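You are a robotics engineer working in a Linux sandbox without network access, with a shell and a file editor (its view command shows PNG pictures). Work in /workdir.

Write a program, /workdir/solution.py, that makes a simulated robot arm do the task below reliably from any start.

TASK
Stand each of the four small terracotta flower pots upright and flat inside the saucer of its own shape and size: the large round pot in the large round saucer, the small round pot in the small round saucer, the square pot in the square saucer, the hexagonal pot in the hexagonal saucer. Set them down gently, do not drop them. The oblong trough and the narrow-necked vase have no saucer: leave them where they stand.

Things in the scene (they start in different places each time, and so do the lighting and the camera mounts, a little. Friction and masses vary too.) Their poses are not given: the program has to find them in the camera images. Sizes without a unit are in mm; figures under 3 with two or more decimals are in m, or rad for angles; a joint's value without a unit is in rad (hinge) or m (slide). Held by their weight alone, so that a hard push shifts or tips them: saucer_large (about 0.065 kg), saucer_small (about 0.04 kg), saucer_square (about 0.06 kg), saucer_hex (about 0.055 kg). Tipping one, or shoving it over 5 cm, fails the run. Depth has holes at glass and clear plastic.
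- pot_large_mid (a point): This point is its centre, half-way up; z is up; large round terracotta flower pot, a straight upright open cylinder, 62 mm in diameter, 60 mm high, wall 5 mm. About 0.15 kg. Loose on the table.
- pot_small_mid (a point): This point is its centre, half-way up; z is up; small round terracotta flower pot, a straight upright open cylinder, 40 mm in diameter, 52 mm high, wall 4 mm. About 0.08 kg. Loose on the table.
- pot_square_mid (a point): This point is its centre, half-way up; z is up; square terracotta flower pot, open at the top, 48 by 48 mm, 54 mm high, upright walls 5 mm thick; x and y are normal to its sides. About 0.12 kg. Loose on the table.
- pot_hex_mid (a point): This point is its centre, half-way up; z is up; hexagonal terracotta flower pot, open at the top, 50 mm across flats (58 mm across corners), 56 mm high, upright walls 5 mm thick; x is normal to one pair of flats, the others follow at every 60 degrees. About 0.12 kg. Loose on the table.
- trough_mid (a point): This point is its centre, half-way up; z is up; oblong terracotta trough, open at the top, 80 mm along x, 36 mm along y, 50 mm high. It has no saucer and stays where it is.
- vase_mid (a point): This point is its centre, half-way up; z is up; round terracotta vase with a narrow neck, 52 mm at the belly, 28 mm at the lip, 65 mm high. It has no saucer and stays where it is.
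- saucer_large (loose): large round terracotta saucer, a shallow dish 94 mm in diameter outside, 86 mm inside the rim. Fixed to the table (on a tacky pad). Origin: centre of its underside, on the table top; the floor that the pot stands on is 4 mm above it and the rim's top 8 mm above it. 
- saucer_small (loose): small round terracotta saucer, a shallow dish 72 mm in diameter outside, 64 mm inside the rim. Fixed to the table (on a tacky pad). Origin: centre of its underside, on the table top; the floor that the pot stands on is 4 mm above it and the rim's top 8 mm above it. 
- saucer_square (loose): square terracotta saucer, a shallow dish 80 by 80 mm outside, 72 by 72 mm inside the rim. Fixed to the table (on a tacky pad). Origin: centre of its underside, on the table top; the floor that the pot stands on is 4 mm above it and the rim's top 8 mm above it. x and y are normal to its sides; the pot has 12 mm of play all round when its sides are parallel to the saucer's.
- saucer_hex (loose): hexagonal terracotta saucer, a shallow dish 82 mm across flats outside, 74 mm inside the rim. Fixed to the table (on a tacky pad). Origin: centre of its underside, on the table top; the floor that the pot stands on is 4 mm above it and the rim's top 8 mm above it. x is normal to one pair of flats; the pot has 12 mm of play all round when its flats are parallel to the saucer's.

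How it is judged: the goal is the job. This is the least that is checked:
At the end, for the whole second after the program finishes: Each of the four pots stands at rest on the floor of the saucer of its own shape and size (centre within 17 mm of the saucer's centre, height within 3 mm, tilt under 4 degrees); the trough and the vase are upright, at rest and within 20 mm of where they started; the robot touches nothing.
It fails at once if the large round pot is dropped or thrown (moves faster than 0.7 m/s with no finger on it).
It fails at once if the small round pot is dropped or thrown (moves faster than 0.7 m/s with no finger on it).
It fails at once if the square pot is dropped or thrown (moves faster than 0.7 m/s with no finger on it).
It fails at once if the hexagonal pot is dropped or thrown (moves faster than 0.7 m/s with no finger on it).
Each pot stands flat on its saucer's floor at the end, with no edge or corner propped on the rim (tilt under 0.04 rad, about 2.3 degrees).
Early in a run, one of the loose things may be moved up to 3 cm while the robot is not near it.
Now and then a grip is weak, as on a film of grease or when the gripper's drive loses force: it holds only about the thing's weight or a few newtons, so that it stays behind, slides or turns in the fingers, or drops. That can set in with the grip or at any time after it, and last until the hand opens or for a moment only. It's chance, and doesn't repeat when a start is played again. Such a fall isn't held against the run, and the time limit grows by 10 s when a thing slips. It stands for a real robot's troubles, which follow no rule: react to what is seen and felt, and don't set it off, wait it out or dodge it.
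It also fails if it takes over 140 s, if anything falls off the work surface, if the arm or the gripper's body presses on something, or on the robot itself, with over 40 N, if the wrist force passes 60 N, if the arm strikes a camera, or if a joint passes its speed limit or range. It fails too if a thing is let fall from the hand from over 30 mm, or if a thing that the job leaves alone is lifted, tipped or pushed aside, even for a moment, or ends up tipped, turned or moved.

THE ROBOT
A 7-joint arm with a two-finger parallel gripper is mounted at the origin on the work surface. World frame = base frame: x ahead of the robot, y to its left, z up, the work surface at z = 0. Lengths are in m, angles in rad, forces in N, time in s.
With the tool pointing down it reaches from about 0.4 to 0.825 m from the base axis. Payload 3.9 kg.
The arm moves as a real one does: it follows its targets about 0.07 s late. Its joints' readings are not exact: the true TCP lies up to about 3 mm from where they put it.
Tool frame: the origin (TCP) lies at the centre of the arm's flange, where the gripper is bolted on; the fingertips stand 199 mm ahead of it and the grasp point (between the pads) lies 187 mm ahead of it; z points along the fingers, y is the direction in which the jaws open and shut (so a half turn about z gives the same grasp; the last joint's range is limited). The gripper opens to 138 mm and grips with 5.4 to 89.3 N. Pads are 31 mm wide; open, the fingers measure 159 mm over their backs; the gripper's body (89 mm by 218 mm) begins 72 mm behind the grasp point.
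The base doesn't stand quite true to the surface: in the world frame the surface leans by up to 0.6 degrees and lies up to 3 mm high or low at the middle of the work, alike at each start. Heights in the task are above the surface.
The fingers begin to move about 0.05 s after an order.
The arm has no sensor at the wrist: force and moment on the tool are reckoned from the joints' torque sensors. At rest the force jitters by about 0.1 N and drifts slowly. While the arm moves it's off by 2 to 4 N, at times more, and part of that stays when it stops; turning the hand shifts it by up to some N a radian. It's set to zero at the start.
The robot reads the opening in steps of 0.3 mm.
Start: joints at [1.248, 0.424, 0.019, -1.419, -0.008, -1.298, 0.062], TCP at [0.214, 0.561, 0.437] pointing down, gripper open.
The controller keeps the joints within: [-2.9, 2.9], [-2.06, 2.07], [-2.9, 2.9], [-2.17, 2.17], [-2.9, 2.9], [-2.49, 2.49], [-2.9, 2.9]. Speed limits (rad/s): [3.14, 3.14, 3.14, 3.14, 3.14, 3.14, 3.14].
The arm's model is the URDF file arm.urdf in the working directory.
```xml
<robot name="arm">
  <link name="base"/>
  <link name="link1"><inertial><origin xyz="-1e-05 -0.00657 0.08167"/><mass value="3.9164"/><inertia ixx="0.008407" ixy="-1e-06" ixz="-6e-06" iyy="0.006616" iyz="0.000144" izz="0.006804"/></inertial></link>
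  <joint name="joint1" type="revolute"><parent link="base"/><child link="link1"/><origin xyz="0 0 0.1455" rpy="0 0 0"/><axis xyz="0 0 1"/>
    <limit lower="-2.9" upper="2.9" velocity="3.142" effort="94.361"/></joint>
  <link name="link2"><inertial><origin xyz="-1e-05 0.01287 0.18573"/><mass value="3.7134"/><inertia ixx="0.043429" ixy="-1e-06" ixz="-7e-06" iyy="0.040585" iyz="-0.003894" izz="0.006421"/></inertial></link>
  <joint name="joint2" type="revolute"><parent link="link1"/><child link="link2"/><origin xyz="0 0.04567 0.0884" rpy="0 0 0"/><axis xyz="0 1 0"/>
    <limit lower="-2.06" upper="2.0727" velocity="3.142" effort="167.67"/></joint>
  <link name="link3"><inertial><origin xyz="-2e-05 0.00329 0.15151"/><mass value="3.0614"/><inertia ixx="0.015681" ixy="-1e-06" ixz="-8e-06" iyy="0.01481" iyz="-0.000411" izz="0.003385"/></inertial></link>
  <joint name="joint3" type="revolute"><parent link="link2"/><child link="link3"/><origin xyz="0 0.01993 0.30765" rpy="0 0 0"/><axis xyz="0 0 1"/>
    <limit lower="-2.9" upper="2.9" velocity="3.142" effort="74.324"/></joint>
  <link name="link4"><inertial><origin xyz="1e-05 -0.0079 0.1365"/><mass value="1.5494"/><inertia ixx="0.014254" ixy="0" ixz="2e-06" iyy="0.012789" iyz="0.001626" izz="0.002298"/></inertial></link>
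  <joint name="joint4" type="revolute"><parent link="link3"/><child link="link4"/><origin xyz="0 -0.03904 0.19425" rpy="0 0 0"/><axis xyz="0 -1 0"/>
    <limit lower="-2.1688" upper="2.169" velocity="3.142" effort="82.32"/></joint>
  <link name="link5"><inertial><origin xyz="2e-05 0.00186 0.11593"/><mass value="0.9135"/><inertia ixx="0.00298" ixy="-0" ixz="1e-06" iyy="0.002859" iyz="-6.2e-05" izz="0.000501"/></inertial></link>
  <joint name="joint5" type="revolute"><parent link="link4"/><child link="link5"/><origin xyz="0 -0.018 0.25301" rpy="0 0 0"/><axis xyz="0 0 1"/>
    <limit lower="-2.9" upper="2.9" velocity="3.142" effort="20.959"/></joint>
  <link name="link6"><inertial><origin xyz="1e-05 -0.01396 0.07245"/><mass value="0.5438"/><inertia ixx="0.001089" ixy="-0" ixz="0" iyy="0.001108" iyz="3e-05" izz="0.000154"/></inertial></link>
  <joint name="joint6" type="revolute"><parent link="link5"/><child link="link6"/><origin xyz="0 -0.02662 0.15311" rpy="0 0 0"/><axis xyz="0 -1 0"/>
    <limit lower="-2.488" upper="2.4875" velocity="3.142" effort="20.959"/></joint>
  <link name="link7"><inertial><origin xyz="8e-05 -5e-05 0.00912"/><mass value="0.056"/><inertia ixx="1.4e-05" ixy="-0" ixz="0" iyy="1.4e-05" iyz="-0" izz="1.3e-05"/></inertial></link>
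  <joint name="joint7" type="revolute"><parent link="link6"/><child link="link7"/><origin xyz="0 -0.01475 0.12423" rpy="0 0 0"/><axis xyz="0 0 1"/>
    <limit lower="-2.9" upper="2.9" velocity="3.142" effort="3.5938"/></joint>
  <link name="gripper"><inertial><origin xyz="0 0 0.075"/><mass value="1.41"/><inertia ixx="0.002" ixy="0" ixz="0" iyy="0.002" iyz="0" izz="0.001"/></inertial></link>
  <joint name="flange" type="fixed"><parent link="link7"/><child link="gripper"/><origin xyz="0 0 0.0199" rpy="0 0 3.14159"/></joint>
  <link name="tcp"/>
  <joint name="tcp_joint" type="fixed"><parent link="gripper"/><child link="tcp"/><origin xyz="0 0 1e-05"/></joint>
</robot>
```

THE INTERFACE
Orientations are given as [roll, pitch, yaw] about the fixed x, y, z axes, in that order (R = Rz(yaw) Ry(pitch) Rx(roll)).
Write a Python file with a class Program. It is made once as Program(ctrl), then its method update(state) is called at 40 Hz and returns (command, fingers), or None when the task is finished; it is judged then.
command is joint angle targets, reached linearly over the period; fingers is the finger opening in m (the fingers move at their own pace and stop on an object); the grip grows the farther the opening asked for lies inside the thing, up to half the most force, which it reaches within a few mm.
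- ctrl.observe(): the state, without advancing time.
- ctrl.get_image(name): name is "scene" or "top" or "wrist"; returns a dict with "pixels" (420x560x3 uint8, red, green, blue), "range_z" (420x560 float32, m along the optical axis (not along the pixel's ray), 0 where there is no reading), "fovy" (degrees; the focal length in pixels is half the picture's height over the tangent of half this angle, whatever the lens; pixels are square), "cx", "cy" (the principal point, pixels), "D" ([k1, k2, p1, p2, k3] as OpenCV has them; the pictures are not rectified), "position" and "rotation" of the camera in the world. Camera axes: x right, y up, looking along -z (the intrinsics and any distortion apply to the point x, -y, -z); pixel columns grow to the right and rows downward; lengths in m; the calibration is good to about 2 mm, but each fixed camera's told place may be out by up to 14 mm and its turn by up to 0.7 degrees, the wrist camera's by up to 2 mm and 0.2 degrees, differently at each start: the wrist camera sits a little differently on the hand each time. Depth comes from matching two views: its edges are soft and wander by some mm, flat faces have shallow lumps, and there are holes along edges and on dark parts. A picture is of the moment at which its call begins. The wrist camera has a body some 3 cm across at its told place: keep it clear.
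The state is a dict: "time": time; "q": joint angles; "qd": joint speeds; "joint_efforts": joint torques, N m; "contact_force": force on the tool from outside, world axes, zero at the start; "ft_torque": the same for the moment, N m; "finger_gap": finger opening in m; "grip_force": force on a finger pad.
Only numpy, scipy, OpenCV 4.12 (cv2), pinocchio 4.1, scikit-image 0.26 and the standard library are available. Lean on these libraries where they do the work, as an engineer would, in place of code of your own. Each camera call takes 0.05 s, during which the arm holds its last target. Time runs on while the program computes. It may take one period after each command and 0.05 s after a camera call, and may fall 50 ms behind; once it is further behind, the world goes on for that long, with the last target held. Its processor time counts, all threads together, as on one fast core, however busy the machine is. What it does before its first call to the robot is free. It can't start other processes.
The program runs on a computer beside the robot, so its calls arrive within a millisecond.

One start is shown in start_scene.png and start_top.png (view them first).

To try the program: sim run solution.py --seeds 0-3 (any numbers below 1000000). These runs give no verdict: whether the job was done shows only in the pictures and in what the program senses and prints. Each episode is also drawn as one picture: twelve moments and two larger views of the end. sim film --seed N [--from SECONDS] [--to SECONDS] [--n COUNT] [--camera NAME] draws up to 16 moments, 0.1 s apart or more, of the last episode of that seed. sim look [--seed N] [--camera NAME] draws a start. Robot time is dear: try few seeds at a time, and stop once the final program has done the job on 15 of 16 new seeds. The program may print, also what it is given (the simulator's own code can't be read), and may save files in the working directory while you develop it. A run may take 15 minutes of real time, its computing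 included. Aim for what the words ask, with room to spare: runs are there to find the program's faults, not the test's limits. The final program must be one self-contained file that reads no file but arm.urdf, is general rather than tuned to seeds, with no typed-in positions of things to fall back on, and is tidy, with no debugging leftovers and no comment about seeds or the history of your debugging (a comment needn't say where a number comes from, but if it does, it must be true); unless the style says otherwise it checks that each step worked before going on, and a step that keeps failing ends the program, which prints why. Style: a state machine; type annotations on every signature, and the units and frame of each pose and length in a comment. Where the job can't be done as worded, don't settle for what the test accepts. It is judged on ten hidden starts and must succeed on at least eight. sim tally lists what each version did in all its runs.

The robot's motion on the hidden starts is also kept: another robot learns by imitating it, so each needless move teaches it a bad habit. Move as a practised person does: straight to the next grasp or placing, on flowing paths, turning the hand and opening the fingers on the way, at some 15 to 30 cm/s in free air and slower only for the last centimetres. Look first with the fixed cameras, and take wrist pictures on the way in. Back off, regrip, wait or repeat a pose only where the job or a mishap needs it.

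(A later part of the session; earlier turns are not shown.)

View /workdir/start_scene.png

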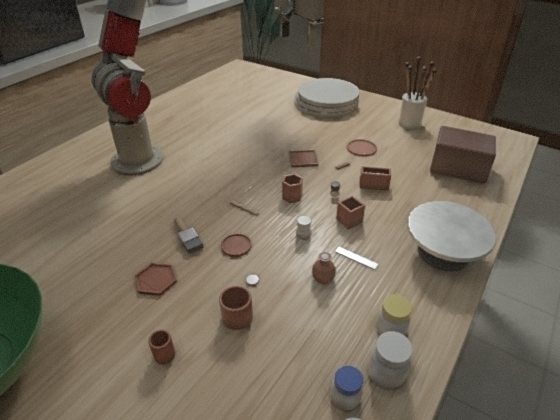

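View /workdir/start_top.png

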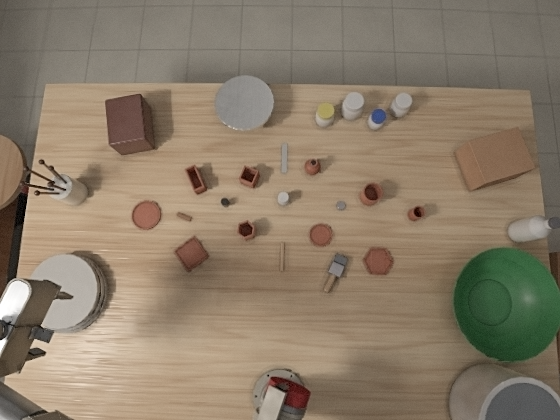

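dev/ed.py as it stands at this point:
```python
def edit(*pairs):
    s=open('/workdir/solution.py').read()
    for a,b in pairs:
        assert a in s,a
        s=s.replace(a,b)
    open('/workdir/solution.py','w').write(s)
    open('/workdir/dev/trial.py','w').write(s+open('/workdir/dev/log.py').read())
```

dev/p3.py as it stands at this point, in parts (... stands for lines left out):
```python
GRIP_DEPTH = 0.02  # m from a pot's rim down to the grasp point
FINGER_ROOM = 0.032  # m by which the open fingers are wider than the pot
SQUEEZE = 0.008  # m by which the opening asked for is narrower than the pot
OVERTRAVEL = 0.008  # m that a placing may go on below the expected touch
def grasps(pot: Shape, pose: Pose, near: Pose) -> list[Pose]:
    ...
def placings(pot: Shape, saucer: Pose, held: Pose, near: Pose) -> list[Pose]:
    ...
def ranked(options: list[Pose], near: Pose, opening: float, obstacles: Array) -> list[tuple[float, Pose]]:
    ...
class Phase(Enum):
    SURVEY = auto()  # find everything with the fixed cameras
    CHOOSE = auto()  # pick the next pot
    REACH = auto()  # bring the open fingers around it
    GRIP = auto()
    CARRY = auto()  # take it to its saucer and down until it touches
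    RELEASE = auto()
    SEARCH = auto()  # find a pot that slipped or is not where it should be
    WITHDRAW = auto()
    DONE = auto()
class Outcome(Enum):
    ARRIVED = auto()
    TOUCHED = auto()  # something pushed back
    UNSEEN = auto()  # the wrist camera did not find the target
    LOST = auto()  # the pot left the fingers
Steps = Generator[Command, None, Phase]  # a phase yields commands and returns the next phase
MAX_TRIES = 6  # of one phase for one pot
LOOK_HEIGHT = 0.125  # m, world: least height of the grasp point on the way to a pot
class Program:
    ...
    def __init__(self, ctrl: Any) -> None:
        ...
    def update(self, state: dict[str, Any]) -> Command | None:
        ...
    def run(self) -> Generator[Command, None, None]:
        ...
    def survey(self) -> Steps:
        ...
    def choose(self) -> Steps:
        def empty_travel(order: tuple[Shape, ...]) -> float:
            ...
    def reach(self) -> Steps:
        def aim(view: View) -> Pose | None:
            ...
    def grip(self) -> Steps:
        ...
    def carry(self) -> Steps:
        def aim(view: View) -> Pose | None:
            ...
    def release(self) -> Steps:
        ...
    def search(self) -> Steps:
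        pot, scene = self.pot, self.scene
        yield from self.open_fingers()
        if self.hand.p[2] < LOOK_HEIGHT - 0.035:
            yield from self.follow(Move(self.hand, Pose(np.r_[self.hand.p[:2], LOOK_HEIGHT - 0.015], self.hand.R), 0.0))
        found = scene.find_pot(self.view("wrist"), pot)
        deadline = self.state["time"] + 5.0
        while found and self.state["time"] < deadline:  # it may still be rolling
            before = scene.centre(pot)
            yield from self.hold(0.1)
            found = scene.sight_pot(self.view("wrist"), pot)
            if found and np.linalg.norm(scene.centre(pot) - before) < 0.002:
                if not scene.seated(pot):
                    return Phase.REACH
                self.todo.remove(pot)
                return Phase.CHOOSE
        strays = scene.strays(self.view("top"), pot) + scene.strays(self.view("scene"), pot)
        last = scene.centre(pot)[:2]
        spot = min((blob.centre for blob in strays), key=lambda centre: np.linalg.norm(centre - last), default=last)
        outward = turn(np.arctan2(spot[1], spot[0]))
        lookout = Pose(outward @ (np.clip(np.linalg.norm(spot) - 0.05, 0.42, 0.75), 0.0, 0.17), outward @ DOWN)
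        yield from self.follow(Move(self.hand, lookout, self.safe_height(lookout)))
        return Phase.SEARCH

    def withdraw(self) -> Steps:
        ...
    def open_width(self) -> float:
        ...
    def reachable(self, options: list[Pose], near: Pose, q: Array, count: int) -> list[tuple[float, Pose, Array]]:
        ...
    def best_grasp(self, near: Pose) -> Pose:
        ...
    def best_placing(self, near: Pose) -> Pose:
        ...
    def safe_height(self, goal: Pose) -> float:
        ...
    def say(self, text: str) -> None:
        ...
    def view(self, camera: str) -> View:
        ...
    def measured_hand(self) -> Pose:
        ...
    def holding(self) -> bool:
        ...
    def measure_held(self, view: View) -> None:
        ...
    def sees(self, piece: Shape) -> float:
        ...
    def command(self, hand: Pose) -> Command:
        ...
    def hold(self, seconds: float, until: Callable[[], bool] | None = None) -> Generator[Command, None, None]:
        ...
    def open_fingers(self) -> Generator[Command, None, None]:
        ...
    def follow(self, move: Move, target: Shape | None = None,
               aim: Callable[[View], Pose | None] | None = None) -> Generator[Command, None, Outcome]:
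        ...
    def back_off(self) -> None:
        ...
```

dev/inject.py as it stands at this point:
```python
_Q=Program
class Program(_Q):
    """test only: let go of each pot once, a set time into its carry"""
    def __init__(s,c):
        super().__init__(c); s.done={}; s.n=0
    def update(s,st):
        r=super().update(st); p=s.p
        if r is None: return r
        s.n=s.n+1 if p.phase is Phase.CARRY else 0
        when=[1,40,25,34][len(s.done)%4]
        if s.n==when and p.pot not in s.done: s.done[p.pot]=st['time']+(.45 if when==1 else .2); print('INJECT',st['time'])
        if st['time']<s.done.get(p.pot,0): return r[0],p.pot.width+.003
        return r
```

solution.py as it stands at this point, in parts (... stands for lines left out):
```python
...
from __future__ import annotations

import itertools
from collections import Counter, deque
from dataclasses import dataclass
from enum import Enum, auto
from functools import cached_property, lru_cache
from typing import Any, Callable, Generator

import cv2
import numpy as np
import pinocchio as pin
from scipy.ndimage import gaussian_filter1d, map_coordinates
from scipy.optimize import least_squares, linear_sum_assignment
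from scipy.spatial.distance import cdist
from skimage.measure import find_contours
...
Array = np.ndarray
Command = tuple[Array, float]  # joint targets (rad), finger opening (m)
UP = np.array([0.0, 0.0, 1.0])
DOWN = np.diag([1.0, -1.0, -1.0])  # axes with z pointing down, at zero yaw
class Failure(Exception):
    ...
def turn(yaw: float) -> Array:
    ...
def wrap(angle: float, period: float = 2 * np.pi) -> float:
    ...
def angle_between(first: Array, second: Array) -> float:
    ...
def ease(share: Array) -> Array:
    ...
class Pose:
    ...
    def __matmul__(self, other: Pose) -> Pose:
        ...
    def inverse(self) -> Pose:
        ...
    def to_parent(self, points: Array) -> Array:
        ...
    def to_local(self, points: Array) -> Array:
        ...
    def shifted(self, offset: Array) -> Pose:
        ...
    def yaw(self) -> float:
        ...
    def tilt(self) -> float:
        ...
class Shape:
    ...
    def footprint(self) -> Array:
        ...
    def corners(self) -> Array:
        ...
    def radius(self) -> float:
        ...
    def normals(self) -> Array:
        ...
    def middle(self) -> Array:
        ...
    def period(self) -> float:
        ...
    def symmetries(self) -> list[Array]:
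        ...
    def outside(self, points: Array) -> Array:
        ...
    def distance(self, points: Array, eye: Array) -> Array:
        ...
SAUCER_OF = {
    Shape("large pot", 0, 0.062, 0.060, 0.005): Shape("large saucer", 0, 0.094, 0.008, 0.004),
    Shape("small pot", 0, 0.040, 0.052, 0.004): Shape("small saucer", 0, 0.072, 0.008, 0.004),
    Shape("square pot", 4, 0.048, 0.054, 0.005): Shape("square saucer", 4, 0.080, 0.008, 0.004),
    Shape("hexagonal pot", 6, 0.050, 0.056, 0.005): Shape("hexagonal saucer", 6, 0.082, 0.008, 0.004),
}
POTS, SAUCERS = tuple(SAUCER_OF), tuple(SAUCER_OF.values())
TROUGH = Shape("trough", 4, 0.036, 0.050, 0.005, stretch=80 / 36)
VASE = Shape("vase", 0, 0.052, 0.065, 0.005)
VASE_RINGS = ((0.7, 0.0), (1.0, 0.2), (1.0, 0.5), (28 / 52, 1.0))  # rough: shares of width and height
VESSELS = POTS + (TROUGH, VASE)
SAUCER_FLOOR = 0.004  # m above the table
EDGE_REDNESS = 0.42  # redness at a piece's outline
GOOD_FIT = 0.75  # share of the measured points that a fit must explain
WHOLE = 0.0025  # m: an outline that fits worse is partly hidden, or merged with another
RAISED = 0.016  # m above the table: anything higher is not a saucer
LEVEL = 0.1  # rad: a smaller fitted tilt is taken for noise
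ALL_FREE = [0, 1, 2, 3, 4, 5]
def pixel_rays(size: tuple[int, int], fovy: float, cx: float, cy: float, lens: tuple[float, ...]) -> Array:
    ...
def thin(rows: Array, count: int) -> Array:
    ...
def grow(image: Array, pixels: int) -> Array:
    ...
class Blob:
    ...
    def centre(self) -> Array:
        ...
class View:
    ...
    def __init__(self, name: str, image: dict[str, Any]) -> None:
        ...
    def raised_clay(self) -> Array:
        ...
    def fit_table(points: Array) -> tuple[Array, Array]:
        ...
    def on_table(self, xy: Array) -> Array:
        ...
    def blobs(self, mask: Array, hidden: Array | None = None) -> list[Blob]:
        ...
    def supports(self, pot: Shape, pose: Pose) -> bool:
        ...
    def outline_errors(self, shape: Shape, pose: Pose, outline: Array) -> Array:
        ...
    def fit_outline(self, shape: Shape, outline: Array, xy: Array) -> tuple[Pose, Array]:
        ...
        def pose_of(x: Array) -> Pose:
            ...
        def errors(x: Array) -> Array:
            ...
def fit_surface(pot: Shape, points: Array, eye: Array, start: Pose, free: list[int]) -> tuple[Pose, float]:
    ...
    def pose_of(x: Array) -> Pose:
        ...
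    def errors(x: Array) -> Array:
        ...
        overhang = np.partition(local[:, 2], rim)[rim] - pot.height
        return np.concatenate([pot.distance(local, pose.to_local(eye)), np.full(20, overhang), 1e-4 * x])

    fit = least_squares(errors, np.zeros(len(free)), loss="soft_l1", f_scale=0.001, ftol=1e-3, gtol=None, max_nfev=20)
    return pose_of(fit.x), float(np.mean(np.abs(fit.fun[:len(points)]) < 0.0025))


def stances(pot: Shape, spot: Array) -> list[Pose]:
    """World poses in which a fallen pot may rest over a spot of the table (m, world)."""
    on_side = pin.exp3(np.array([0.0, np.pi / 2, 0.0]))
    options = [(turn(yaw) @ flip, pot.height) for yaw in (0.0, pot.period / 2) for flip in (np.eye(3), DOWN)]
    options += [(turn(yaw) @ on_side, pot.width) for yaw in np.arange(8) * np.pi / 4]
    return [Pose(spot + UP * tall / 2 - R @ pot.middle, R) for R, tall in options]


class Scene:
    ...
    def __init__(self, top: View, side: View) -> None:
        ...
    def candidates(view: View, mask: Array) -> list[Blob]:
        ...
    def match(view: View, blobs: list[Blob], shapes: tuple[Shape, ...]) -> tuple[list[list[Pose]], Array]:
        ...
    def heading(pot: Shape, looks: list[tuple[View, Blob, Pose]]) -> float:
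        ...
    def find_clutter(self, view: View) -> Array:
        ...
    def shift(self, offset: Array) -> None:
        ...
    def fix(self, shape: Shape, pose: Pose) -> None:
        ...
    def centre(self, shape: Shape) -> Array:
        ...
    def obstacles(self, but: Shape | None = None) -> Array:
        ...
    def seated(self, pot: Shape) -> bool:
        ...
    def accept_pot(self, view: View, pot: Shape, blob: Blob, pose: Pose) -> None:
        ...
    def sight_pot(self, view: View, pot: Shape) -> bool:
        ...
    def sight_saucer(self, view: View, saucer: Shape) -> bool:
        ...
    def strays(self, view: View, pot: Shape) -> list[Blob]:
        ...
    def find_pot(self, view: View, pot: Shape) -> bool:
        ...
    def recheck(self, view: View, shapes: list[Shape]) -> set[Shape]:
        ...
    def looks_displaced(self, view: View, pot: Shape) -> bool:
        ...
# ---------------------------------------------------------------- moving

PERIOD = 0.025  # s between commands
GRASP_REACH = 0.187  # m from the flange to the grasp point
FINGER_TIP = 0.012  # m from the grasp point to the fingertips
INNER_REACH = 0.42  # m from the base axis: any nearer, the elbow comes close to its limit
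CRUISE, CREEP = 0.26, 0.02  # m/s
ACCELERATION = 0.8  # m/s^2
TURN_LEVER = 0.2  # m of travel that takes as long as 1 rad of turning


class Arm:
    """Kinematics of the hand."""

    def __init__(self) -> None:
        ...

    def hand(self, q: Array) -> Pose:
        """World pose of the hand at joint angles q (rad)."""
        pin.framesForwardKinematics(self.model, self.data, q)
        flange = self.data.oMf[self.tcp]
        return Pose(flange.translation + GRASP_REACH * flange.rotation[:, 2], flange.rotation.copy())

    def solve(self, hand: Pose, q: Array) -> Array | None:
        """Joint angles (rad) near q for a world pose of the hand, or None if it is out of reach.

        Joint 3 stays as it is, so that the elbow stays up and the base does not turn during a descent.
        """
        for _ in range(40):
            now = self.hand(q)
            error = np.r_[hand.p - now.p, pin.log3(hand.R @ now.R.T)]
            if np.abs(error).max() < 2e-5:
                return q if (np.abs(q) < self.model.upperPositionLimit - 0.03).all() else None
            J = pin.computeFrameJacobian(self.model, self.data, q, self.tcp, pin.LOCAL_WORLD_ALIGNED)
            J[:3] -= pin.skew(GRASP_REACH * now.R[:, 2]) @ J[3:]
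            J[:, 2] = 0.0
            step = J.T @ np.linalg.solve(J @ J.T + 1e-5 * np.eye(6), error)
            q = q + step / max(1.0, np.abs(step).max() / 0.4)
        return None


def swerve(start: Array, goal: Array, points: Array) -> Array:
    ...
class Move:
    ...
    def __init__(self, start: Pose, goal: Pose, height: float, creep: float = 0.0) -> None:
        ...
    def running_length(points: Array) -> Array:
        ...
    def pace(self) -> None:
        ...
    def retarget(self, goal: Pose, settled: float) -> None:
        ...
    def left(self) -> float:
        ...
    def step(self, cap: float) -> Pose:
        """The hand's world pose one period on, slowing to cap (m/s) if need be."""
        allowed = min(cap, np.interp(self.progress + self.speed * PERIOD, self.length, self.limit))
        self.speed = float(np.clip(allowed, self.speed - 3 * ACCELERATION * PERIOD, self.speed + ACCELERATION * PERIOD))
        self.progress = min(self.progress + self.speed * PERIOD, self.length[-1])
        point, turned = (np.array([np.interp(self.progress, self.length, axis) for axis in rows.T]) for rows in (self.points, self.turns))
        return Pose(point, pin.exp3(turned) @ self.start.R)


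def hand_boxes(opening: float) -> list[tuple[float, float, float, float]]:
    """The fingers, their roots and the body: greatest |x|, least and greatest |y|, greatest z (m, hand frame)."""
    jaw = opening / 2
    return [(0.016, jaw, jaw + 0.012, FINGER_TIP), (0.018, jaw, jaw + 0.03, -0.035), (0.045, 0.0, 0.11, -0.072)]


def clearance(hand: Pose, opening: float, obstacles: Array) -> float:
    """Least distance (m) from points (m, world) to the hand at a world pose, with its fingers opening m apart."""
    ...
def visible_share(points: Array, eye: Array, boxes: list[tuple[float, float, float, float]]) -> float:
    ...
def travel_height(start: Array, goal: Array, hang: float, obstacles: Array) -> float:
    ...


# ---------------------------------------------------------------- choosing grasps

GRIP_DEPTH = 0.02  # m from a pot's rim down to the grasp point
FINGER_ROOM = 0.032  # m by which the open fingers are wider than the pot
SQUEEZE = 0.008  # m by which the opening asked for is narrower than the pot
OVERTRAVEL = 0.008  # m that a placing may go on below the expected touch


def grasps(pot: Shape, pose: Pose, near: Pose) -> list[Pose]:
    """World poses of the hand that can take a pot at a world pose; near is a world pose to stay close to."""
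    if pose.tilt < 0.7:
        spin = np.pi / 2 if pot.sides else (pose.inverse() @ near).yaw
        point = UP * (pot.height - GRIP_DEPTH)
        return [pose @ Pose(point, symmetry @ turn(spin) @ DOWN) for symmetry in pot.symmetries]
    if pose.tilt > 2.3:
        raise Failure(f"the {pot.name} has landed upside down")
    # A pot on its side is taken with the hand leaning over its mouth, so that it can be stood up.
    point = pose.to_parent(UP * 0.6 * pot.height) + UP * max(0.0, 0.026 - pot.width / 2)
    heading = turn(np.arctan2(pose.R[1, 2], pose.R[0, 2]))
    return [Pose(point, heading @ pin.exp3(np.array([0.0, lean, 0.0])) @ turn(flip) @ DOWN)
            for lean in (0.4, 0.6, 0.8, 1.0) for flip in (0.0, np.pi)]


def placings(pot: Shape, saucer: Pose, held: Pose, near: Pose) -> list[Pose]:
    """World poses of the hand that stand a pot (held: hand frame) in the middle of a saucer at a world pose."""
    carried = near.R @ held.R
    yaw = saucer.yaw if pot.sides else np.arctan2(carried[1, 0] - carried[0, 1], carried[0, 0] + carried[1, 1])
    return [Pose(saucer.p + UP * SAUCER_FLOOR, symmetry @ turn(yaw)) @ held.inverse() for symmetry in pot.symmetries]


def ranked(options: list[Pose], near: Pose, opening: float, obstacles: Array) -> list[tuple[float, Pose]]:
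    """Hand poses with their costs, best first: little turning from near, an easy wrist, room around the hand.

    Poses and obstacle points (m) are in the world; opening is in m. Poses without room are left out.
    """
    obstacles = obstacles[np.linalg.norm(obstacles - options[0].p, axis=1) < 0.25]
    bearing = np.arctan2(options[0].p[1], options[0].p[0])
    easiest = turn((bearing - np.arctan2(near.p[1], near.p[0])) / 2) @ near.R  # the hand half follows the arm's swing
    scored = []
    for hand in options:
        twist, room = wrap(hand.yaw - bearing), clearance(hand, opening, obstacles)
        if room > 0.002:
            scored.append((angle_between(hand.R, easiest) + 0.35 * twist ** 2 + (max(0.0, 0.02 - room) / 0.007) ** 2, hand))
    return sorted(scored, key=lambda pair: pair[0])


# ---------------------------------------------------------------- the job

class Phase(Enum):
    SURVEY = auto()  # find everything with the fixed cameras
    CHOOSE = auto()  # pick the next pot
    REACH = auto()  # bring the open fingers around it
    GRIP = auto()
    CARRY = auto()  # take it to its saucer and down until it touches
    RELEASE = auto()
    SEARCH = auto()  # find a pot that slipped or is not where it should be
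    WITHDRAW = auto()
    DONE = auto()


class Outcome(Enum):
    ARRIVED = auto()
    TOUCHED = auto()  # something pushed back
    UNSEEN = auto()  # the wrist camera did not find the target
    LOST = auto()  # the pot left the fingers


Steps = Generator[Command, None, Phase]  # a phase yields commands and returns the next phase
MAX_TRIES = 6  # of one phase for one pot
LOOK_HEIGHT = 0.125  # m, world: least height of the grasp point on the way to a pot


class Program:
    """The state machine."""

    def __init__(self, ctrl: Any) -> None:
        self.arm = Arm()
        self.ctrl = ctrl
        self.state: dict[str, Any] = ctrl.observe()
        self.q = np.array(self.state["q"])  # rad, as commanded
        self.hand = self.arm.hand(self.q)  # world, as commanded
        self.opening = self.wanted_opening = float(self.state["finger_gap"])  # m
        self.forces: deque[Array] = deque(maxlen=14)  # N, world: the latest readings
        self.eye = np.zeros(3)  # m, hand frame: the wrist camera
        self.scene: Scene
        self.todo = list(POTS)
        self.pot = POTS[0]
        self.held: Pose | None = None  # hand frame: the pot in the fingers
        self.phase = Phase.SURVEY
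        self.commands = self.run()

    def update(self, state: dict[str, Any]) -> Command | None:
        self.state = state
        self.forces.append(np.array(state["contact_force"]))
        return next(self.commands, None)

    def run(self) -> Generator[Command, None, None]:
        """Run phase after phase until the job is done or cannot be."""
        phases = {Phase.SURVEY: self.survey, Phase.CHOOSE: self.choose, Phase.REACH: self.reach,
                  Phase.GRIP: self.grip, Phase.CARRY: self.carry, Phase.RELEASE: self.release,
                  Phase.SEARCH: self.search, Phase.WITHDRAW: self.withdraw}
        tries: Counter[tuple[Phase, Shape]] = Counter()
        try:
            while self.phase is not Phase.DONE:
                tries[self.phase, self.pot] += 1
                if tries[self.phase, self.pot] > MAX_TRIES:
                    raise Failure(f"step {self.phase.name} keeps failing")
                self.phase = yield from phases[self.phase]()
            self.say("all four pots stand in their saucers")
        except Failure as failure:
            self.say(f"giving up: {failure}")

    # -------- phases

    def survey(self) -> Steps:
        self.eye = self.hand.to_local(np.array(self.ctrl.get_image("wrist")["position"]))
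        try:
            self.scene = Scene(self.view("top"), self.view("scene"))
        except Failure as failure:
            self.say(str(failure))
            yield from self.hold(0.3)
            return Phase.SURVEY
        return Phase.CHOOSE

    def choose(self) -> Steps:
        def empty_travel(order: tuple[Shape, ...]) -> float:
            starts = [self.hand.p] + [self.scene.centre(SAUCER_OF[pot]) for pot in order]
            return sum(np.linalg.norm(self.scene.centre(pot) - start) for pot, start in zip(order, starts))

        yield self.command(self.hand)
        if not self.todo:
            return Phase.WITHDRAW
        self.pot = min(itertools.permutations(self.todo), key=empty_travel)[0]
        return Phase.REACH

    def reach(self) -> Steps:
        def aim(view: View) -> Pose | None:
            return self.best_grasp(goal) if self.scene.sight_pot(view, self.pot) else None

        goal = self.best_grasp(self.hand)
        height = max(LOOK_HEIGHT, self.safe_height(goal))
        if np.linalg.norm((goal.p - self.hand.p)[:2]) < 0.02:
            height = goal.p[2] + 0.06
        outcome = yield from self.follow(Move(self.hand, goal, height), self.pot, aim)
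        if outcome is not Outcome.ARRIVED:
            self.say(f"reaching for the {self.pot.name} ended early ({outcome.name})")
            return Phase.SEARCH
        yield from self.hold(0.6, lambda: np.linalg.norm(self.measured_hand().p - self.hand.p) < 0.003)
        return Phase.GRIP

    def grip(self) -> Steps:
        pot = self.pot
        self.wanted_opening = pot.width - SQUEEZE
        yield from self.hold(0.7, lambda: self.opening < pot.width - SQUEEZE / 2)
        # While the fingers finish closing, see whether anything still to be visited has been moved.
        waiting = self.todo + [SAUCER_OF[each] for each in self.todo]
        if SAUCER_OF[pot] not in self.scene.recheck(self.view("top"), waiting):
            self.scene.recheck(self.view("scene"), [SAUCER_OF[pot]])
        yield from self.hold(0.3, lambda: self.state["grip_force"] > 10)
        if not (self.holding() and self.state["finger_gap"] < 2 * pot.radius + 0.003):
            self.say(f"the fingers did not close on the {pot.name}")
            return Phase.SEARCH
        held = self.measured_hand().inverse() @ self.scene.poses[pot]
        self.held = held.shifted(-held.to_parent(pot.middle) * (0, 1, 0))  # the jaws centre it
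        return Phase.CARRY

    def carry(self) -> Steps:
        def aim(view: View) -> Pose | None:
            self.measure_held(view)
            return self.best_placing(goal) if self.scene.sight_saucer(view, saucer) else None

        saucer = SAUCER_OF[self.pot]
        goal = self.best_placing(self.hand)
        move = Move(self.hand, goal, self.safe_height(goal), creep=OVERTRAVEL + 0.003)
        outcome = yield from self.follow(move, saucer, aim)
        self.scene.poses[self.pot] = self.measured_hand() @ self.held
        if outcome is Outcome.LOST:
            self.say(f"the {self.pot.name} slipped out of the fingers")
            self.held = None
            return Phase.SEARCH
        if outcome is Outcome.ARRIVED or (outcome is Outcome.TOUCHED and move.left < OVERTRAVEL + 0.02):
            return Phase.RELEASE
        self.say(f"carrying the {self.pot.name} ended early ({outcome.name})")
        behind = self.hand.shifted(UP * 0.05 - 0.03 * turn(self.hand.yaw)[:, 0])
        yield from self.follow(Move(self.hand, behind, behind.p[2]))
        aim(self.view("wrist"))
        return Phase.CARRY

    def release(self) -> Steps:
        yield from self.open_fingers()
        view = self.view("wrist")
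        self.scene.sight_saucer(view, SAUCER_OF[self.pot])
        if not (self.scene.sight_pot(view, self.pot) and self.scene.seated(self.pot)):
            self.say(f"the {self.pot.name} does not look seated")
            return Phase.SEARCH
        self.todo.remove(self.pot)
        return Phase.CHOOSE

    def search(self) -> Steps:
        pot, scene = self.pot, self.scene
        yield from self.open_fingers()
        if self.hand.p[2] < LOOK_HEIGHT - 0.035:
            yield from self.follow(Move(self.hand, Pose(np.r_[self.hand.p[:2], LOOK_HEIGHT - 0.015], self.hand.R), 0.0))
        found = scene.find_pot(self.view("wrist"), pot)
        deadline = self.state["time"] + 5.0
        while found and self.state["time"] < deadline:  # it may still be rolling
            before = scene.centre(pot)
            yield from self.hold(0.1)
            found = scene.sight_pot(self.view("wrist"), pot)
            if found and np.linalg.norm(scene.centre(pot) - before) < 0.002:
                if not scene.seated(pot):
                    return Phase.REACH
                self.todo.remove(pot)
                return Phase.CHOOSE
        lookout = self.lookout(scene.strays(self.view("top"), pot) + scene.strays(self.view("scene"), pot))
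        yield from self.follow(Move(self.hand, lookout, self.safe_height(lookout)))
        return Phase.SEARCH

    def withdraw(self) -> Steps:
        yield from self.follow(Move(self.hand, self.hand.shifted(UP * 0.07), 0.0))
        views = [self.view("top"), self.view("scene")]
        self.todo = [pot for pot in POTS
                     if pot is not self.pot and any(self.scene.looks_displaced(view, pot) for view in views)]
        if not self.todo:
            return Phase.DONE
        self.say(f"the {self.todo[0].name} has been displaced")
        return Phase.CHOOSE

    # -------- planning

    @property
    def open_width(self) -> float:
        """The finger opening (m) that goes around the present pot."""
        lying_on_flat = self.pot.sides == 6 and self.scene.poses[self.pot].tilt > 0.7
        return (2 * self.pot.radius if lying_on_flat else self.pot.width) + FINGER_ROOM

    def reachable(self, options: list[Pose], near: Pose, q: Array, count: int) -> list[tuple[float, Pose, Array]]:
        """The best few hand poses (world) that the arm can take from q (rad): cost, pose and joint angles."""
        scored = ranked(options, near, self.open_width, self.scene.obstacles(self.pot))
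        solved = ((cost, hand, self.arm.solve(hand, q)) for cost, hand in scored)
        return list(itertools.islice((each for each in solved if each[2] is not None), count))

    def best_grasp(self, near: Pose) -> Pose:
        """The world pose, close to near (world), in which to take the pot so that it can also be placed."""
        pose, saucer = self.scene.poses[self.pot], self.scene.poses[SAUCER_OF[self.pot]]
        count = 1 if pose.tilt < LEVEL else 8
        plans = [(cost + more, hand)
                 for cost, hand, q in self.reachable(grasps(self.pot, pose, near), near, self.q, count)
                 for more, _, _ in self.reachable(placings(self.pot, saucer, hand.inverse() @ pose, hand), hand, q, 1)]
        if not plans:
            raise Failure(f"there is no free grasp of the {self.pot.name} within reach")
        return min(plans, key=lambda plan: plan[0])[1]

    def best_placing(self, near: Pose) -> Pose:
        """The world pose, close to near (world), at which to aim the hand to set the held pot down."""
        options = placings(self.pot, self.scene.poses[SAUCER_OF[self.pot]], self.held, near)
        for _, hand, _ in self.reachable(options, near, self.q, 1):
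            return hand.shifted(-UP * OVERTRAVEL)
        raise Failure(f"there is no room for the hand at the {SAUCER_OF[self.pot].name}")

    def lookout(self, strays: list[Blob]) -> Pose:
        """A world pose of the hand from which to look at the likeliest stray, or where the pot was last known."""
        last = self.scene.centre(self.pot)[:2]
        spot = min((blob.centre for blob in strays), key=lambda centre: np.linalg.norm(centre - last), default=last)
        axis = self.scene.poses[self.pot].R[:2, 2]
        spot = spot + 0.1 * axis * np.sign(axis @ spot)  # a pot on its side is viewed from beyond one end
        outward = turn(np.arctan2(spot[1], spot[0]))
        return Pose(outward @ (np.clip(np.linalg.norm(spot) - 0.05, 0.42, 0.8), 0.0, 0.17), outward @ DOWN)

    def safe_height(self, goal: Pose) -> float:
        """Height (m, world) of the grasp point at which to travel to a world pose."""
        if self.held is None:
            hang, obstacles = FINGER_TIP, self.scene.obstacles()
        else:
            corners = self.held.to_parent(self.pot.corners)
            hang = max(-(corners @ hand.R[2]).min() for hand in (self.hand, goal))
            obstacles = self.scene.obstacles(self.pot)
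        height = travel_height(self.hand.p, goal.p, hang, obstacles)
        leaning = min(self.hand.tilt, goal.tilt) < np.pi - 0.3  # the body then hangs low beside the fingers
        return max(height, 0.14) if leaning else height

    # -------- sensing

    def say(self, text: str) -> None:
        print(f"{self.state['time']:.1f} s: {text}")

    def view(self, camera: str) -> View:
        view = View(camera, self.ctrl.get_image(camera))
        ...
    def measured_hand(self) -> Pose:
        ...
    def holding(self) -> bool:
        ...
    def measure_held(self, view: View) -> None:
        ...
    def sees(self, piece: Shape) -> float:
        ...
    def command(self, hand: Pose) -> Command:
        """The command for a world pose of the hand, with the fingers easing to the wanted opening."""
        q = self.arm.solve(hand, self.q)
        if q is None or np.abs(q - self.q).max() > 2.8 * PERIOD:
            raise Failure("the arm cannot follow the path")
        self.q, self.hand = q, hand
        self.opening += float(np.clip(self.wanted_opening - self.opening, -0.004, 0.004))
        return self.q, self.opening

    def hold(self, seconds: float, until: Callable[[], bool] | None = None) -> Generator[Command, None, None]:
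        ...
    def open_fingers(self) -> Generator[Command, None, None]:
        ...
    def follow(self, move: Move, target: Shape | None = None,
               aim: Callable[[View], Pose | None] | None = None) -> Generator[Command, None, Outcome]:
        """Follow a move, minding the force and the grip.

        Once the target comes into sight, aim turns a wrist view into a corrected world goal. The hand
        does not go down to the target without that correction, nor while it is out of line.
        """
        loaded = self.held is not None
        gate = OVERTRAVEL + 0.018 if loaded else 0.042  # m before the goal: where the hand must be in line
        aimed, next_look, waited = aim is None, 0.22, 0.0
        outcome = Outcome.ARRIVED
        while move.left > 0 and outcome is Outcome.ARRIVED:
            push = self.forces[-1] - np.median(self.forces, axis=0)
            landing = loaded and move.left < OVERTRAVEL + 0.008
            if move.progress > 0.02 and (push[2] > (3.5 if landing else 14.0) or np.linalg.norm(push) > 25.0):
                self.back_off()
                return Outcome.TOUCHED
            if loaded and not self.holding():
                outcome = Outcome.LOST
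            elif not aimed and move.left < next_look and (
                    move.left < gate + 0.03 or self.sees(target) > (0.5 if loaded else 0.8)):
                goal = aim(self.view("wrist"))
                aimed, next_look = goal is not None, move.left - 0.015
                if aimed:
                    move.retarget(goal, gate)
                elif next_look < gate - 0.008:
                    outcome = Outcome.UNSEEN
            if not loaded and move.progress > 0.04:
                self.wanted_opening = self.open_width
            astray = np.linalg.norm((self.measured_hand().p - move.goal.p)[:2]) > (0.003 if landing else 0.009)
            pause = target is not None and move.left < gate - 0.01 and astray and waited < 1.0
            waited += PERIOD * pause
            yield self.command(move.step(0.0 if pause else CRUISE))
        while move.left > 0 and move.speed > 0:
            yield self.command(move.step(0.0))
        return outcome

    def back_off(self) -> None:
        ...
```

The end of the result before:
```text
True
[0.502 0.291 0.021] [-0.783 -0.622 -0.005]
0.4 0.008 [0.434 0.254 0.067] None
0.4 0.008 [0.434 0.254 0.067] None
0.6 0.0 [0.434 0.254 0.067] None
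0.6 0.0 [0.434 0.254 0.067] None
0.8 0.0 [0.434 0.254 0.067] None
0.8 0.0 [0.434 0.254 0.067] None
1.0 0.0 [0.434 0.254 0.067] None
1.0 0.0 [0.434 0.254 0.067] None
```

```bash
cd /workdir/dev; python3 - <<'E'
from ed import edit
s=open('../solution.py').read()
def cut(a,b): i=s.index(a); return s[i:s.index(b,i)]
edit(
("Callable, Generator","Callable, Generator, Iterator"),
("OVERTRAVEL = 0.008 ","FALLEN = 0.7  # rad: a pot that tilts more is on its side\nMAX_LEAN = 1.25  # rad by which the hand may lean close to the table\nOVERTRAVEL = 0.008 "),
("pose.tilt < 0.7","pose.tilt < FALLEN"),(".tilt > 0.7",".tilt > FALLEN"),
("0.026 - pot.width","0.028 - pot.width"),
("for lean in (0.4,","for lean in (0.0, 0.4,"),
("is taken with the hand leaning over its mouth, so that it can be stood up.","is best taken with the hand leaning over its mouth, so that it can be stood up."),
("def placings(",'''def can_stand(held: Pose) -> bool:
    """Whether a pot held like this (hand frame) can be set down upright."""
    return np.pi - held.tilt < MAX_LEAN


def placings('''),
('''    """World poses of the hand that stand a pot (held: hand frame) in the middle of a saucer at a world pose."""
''','''    """World poses of the hand that put a pot (held: hand frame) in the middle of a saucer at a world pose.

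    The pot is stood upright if it can be, else laid on its side. near is a world pose to stay close to.
    """
    if not can_stand(held):
        below = held.to_parent(pot.middle) * (1, 1, 0) + UP * held.to_parent(pot.corners)[:, 2].max()
        turns = [turn(near.yaw + yaw) @ DOWN for yaw in np.arange(12) * np.pi / 6]
        return [Pose(saucer.p + UP * SAUCER_FLOOR - R @ below, R) for R in turns]
'''),
(cut("    def reachable(","    def safe_height("),'''    def reachable(self, options: list[Pose], near: Pose, q: Array) -> Iterator[tuple[float, Pose, Array]]:
        """Those world poses that the hand can go to from joints q (rad), best first: cost, pose and joints."""
        for cost, hand in ranked(options, near, self.open_width, self.scene.obstacles(self.pot)):
            joints: Array | None = q
            move = Move(self.arm.hand(q), hand, LOOK_HEIGHT)
            for progress in np.linspace(0, move.left, 8)[1:]:
                joints = None if joints is None else self.arm.solve(move.at(progress), joints)
            if joints is not None:
                yield cost, hand, joints

    def plans(self, pose: Pose, near: Pose, q: Array) -> Iterator[tuple[bool, float, Pose]]:
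        """Grasps of the pot at a world pose that can also place it, from near (world) and joints q (rad).

        Each comes as: whether the pot would still lie on its side, the cost, the hand's world pose.
        """
        saucer = self.scene.poses[SAUCER_OF[self.pot]]
        for cost, hand, joints in self.reachable(grasps(self.pot, pose, near), near, q):
            held = hand.inverse() @ pose
            placing = next(self.reachable(placings(self.pot, saucer, held, hand), hand, joints), None)
            if placing is not None:
                yield not can_stand(held), cost + placing[0], hand

    def best_grasp(self, near: Pose) -> Pose:
        """The world pose, close to near (world), in which to take the pot."""
        fallback = None
        for still_lying, _, hand in self.plans(self.scene.poses[self.pot], near, self.q):
            if not still_lying:
                return hand
            fallback = fallback or hand
        if fallback is None:
            raise Failure(f"there is no free grasp of the {self.pot.name} within reach")
        return fallback

    def best_placing(self, near: Pose) -> Pose:
        """The world pose, close to near (world), at which to aim the hand to set the held pot down.

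        A pot that must be laid on its side is turned so that the next grasp can stand it up.
        """
        options = placings(self.pot, self.scene.poses[SAUCER_OF[self.pot]], self.held, near)
        for _, hand, joints in self.reachable(options, near, self.q):
            if can_stand(self.held) or not all(plan[0] for plan in self.plans(hand @ self.held, hand, joints)):
                return hand.shifted(-UP * OVERTRAVEL)
        raise Failure(f"there is no room for the hand at the {SAUCER_OF[self.pot].name}")

    def lookout(self) -> Pose:
        """A world pose of the hand from which to take another look at the pot."""
        pose, centre = self.scene.poses[self.pot], self.scene.centre(self.pot)
        ahead, aside = centre * (1, 1, 0), np.zeros(3)
        if FALLEN < pose.tilt < np.pi - FALLEN:  # view it from beyond the end that has not been tried
            axis = pose.R[:, 2]
            beyond = (self.hand.to_parent(self.eye) - centre)[:2] @ axis[:2]
            aside = axis * np.copysign(0.14, beyond if abs(beyond) < 0.09 else -beyond)
            ahead = np.cross(UP, axis) * np.copysign(1.0, np.cross(UP, axis) @ (centre + self.hand.R[:, 0] / 2))
        facing = turn(np.arctan2(ahead[1], ahead[0]))
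        spot = (centre + aside - 0.05 * facing[:, 0])[:2]
        spot *= np.clip(np.linalg.norm(spot), INNER_REACH, 0.8) / np.linalg.norm(spot)
        return Pose(np.r_[spot, 0.15], facing @ DOWN)

'''),
(cut("        lookout = self.lookout(","        yield from self.follow(Move(self.hand, lookout"),'''        last = scene.centre(pot)[:2]
        strays = [blob.centre - last for camera in ("top", "scene") for blob in scene.strays(self.view(camera), pot)]
        if strays:
            scene.poses[pot] = scene.poses[pot].shifted(np.r_[min(strays, key=np.linalg.norm), 0.0])
        lookout = self.lookout()
'''),
(cut("        point, turned = (np.array","\n\ndef hand_boxes"),'''        return self.at(self.progress)

    def at(self, progress: float) -> Pose:
        """The hand's world pose after progress metres of the path."""
        row = np.array([np.interp(progress, self.length, axis) for axis in (*self.points.T, *self.turns.T)])
        return Pose(row[:3], pin.exp3(row[3:]) @ self.start.R)
'''),
('''            return self.best_placing(goal) if self.scene.sight_saucer(view, saucer) else None
''','''            # A leaning hand may never see the saucer, and then goes by the earlier sightings.
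            known = self.scene.sight_saucer(view, saucer) or saucer in self.scene.errors or leans(goal)
            return self.best_placing(goal) if known else None
'''),
(cut("        leaning = min(","\n    # -------- sensing"),'''        return max(height, 0.14) if leans(self.hand) or leans(goal) else height  # the body then hangs low
'''),
("def can_stand(",'''def leans(hand: Pose) -> bool:
    """Whether the hand at a world pose is well off the vertical."""
    return np.pi - hand.tilt > 0.3


def can_stand('''),
('''                return q if (np.abs(q) < self.model.upperPositionLimit - 0.03).all() else None
''','''                wrist_bent = q[5] < -0.25  # a straight wrist is singular
                return q if wrist_bent and (np.abs(q) < self.model.upperPositionLimit - 0.03).all() else None
'''),
("def solve(self, hand: Pose, q: Array)","def solve(self, hand: Pose, q: Array, margin: float)"),
("        Joint 3 stays as it is,","        They keep margin (rad) from the joint limits.\n        Joint 3 stays as it is,"),
("q[5] < -0.25 ","q[5] < -6 * margin "),("upperPositionLimit - 0.03","upperPositionLimit - margin"),
("move.at(progress), joints)","move.at(progress), joints, 0.05)"),("self.arm.solve(hand, self.q)","self.arm.solve(hand, self.q, 0.02)"),
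("        self.q, self.hand = q, hand\n","        self.joint_speed = np.abs(q - self.q).max() / PERIOD\n        self.q, self.hand = q, hand\n"),
("        self.hand = self.arm.hand(self.q)  # world, as commanded\n","        self.joint_speed = 0.0  # rad/s, of the fastest joint, as commanded\n        self.hand = self.arm.hand(self.q)  # world, as commanded\n"),
("            yield self.command(move.step(0.0 if pause else CRUISE))","            cap = move.speed * JOINT_PACE / self.joint_speed if self.joint_speed > JOINT_PACE / 2 else CRUISE\n            yield self.command(move.step(0.0 if pause else cap))"),
("ACCELERATION = 0.8 ","JOINT_PACE = 1.6  # rad/s: the hand slows down rather than turn a joint faster\nACCELERATION = 0.8 "),
("return self.best_grasp(goal) if self.scene.sight_pot(view, self.pot) else None","to_fetch = self.scene.sight_pot(view, self.pot) and not self.scene.seated(self.pot)\n            return self.best_grasp(goal) if to_fetch else None"),
("MAX_TRIES = 6","MAX_TRIES = 8"),
)
edit(("Iterator[tuple[bool, float, Pose]]","Iterator[tuple[Pose, bool]]"),
("Each comes as: whether the pot would still lie on its side, the cost, the hand's world pose.","Each is the hand's world pose, and whether it can stand the pot upright. The best come first."),
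("for cost, hand, joints in self.reachable(grasps","for hand, joints in self.reachable(grasps"),
('''            placing = next(self.reachable(placings(self.pot, saucer, held, hand), hand, joints), None)
            if placing is not None:
                yield not can_stand(held), cost + placing[0], hand''','''            if any(self.reachable(placings(self.pot, saucer, held, hand), hand, joints)):
                yield hand, can_stand(held)'''),
("for still_lying, _, hand in","for hand, stands in"),("if not still_lying:","if stands:"),
("for _, hand, joints in self.reachable(options","for hand, joints in self.reachable(options"),
("not all(plan[0] for plan in self.plans","any(stands for _, stands in self.plans"),
("Iterator[tuple[float, Pose, Array]]","Iterator[tuple[Pose, Array]]"),("best first: cost, pose and joints.","best first, each with its joints."),
("for cost, hand in ranked(","for hand in ranked("),("yield cost, hand, joints","yield hand, joints"),
("-> list[tuple[float, Pose]]:\n    \"\"\"Hand poses with their costs, best first","-> list[Pose]:\n    \"\"\"Hand poses, best first"),
("return sorted(scored, key=lambda pair: pair[0])","return [hand for _, hand in sorted(scored, key=lambda pair: pair[0])]"),
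("if room > 0.002:","if room > (0.004 if leans(hand) else 0.001):"),
)
E
sed -i 's/\[1,40,25,34\]/[36,40,30,34]/' inject.py; cat trial.py inject.py > trial_drop.py; cd ..; sim run dev/trial_drop.py --seeds 10-12
```

```text
seed 10: stopped at 37.39 s: the program stopped with an error, or used up its computing time (37.39 s, 0.59 s of it while the program computed)
  peaks (forces smoothed over 0.04 s; joint_speed as a share of its limit): {'wrist_N': 6.34, 'joint_speed': 0.58}
  printed:
    Traceback (most recent call last):
      File "/workdir/dev/trial_drop.py", line 1196, in update
        r=super().update(st); p=s.p
      File "/workdir/dev/trial_drop.py", line 1164, in update
        _pk.dump(s.L,s.f); s.f.flush(); s.L['img'].clear(); s.L['st'].clear()
        ~~~~~~~~^^^^^^^^^
    OSError: [Errno 27] File too large
    log 11
       SEAT hexagonal pot [-27.  213.5   0.5] 0.28
    INJECT 4.3083
       fix hexagonal saucer [481.2 105.4   1.9] d [-10.3  11.1   1.4] dyaw -0.03 tilt 0.00
    4.8 s: the hexagonal pot slipped out of the fingers
       fix hexagonal pot [489.8 164.1   6.7] d [ -1.1  68.1 -39.9] dyaw 0.39 tilt 0.19
       fix hexagonal pot [489.7 164.4   6.8] d [-0.2  0.3  0. ] dyaw 0.01 tilt 0.19
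       SEAT hexagonal pot [16.6 57.3  4.8] 0.42
       fix hexagonal pot [489.6 164.1   6.7] d [-0.1 -0.3 -0.1] dyaw -0.01 tilt 0.19
       SEAT hexagonal pot [16.5 57.   4.8] 0.41
       SEAT hexagonal pot [ 0.8 -0.6  4. ] 0.00
       SEAT small pot [-1.822e+02  3.614e+02  2.000e-01] 0.00
    INJECT 13.9583
    14.5 s: the small pot slipped out of the fingers
       fix small pot [518.3 265.5  21.8] d [-104.5   52.   -77.4] dyaw 0.00 tilt 1.58
       fix small pot [519.4 264.5  21.7] d [ 1.1 -1.  -0.1] dyaw 0.00 tilt 1.59
       SEAT small pot [-175.1  186.3   20.5] 0.00
       fix small pot [518.3 266.9  21.6] d [-1.2  2.4 -0.1] dyaw 0.00 tilt 1.58
       SEAT small pot [-176.3  188.7   20.4] 0.00
       fix small pot [715.1  95.8  27.9] d [ 0.3 -0.2  0.2] dyaw 0.00 tilt 1.58
       SEAT small pot [17.6 18.8 23.8] 0.00
    19.8 s: the small pot does not look seated
       fix small pot [714.8  95.8  28. ] d [-0.3  0.   0.1] dyaw 0.00 tilt 1.58
       fix small pot [714.6  96.   27.8] d [-0.1  0.2 -0.2] dyaw 0.00 tilt 1.58
       SEAT small pot [17.1 19.  23.7] 0.00
       fix small pot [716.4  97.1  27.4] d [ 1.7  1.1 -0.4] dyaw 0.00 tilt 1.59
       SEAT small pot [18.9 20.1 23.3] 0.00
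       miss sight_saucer small saucer
       SEAT small pot [ 0.3 -2.   5. ] 0.00
       SEAT square pot [  85.6 -171.5    2.8] 0.32
    30.2 s: the square pot slipped out of the fingers
       fix square pot [ 667.8 -114.     4.4] d [ 22.3  -1.2 -53.7] dyaw 0.02 tilt 0.00
       SEAT square pot [  82.8 -165.6    2.7] 0.32
       SEAT square pot [  82.7 -165.5    2.8] 0.32
    INJECT 33.2083
    33.7 s: the square pot slipped out of the fingers
       fix square pot [ 547.1 -136.1   27.2] d [ 51.5 -38.5 -24.1] dyaw -0.27 tilt 1.57
       fix square pot [ 547.5 -136.    27.2] d [0.4 0.1 0.1] dyaw 0.36 tilt 1.57
       SEAT square pot [  0.8 -74.9  25.5] 0.09
       fix square pot [ 545.8 -134.7   27.7] d [-1.7  1.3  0.5] dyaw 0.08 tilt 1.57
       SEAT square pot [  1.  -72.8  26. ] 0.17
seed 11: ran (32.82 s, 0.62 s of it while the program computed)
  peaks (forces smoothed over 0.04 s; joint_speed as a share of its limit): {'wrist_N': 6.93, 'joint_speed': 0.55}
  printed:
    log 13
       fix small pot [540.9 425.5   3. ] d [19.4 -5.4  3. ] dyaw 0.00 tilt 0.00
       SEAT small pot [-97.5 144.9   1.5] 0.00
    INJECT 4.3083
    4.8 s: the small pot slipped out of the fingers
       fix small pot [645.4 283.4  26.9] d [ 2.1 -3.   3. ] dyaw 0.00 tilt 1.44
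       miss find_pot small pot
       fix small pot [647.7 283.2  27.4] d [19.3 10.1  0.5] dyaw 0.00 tilt 1.43
       fix small pot [648.  282.8  27.8] d [ 0.3 -0.4  0.4] dyaw 0.00 tilt 1.44
       SEAT small pot [ 0.9  6.  23.8] 0.00
       fix small pot [644.7 283.7  27.1] d [-3.3  0.9 -0.7] dyaw 0.00 tilt 1.44
       SEAT small pot [-2.4  6.9 23.2] 0.00
       moved top large pot [  5.5 -19.9   0. ]
       miss sight_saucer small saucer
       miss sight_saucer small saucer
       SEAT small pot [1.  0.4 1.6] 0.00
       SEAT hexagonal pot [453.8 134.3   1. ] -0.45
    INJECT 16.9417
    17.4 s: the hexagonal pot slipped out of the fingers
       fix hexagonal pot [574.3 -55.2   3.8] d [ 39.1  63.9 -92. ] dyaw 0.22 tilt 0.00
       SEAT hexagonal pot [294.3  82.4   0.4] 0.50
       fix hexagonal pot [577. -59.   4.] d [ 2.5 -3.7  0.2] dyaw -0.00 tilt 0.00
       SEAT hexagonal pot [293.6  78.    0.6] 0.50
       SEAT hexagonal pot [-3.4 -1.3  4. ] -0.00
       SEAT square pot [-262.6 -332.4    1.6] 0.56
    INJECT 26.4083
    26.9 s: the square pot slipped out of the fingers
       fix square pot [ 642.6 -196.4   29.4] d [ 72.9 -61.6 -66.3] dyaw 0.51 tilt 1.57
       miss find_pot square pot
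       fix square pot [ 686.3 -159.2   29.4] d [52.5 36.6  0. ] dyaw -0.41 tilt 1.57
       miss find_pot square pot
       fix square pot [ 640.6 -190.    28.5] d [-36.8 -25.3  -0.8] dyaw 0.70 tilt 1.57
       fix square pot [ 640.9 -190.6   28.6] d [ 0.4 -0.6  0. ] dyaw -0.17 tilt 1.57
       SEAT square pot [-169.8 -289.4   25.1] -0.02
    31.5 s: giving up: there is no free grasp of the square pot within reach
seed 12: stopped at 34.37 s: the program stopped with an error, or used up its computing time (34.37 s, 0.59 s of it while the program computed)
  peaks (forces smoothed over 0.04 s; joint_speed as a share of its limit): {'wrist_N': 14.88, 'joint_speed': 0.38}
  printed:
    Traceback (most recent call last):
      File "/workdir/dev/trial_drop.py", line 1196, in update
        r=super().update(st); p=s.p
      File "/workdir/dev/trial_drop.py", line 1164, in update
        _pk.dump(s.L,s.f); s.f.flush(); s.L['img'].clear(); s.L['st'].clear()
        ~~~~~~~~^^^^^^^^^
    OSError: [Errno 27] File too large
    log 12
       fix large pot [530.7 449.6   5. ] d [12.3 -4.9  5. ] dyaw 0.00 tilt 0.00
       SEAT large pot [112.1 165.3   2.5] 0.00
       moved top small saucer [21.6  8.4  0. ]
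    INJECT 4.2583
    4.7 s: the large pot slipped out of the fingers
       fix large pot [453.4 349.1   7.8] d [ 26.7  56.2 -40.1] dyaw 0.00 tilt 0.15
       fix large pot [453.3 349.1   7.9] d [-0.1  0.   0.1] dyaw 0.00 tilt 0.15
       SEAT large pot [28.5 65.9  4.1] 0.00
       fix large pot [453.1 349.2   7.9] d [-0.2  0.1  0. ] dyaw 0.00 tilt 0.15
       SEAT large pot [28.3 66.   4.1] 0.00
       SEAT large pot [0.  0.5 4. ] 0.00
       SEAT small pot [-197.4  -20.2    1.1] 0.00
    INJECT 13.7833
    14.1 s: carrying the small pot ended early (TOUCHED)
    14.3 s: the small pot slipped out of the fingers
       fix small pot [672.4 -88.6  13.8] d [-10.2  20.6 -27.4] dyaw 0.00 tilt 0.15
       fix small pot [672.5 -88.   14.1] d [0.  0.7 0.3] dyaw 0.00 tilt 0.17
       SEAT small pot [-15.7  15.    6.8] 0.00
       fix small pot [672.2 -88.3  13.9] d [-0.3 -0.4 -0.2] dyaw 0.00 tilt 0.14
       SEAT small pot [-16.   14.6   6.6] 0.00
       SEAT small pot [-0.3 -0.8  4. ] 0.00
       SEAT hexagonal pot [-214.5   33.8   -0. ] -0.13
    INJECT 23.425
    23.9 s: the hexagonal pot slipped out of the fingers
       miss find_pot hexagonal pot
       fix hexagonal pot [ 478.2 -283.7    5.9] d [-98.6   3.8 -41.7] dyaw -0.08 tilt 0.00
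       SEAT hexagonal pot [-123.    20.    -0.9] -0.08
       SEAT hexagonal pot [-123.1   20.3   -1. ] -0.10
       SEAT hexagonal pot [ 0.4 -0.9  4. ] -0.00
       SEAT square pot [-373.4 -603.4    1.5] -0.33
    INJECT 33.3083
    33.8 s: the square pot slipped out of the fingers
       fix square pot [ 490.6 -304.1   29.8] d [ -83.4 -113.   -72.7] dyaw -0.35 tilt 1.58
       fix square pot [ 490.5 -304.1   29.6] d [-0.1 -0.  -0.3] dyaw 0.75 tilt 1.57
       SEAT square pot [-375.6 -489.3   24.4] 0.16
seed 10 drawn, picture: /workdir/pics/film_16_10.png
seed 11 drawn, picture: /workdir/pics/film_16_11.png
seed 12 drawn, picture: /workdir/pics/film_16_12.png
3 run
```

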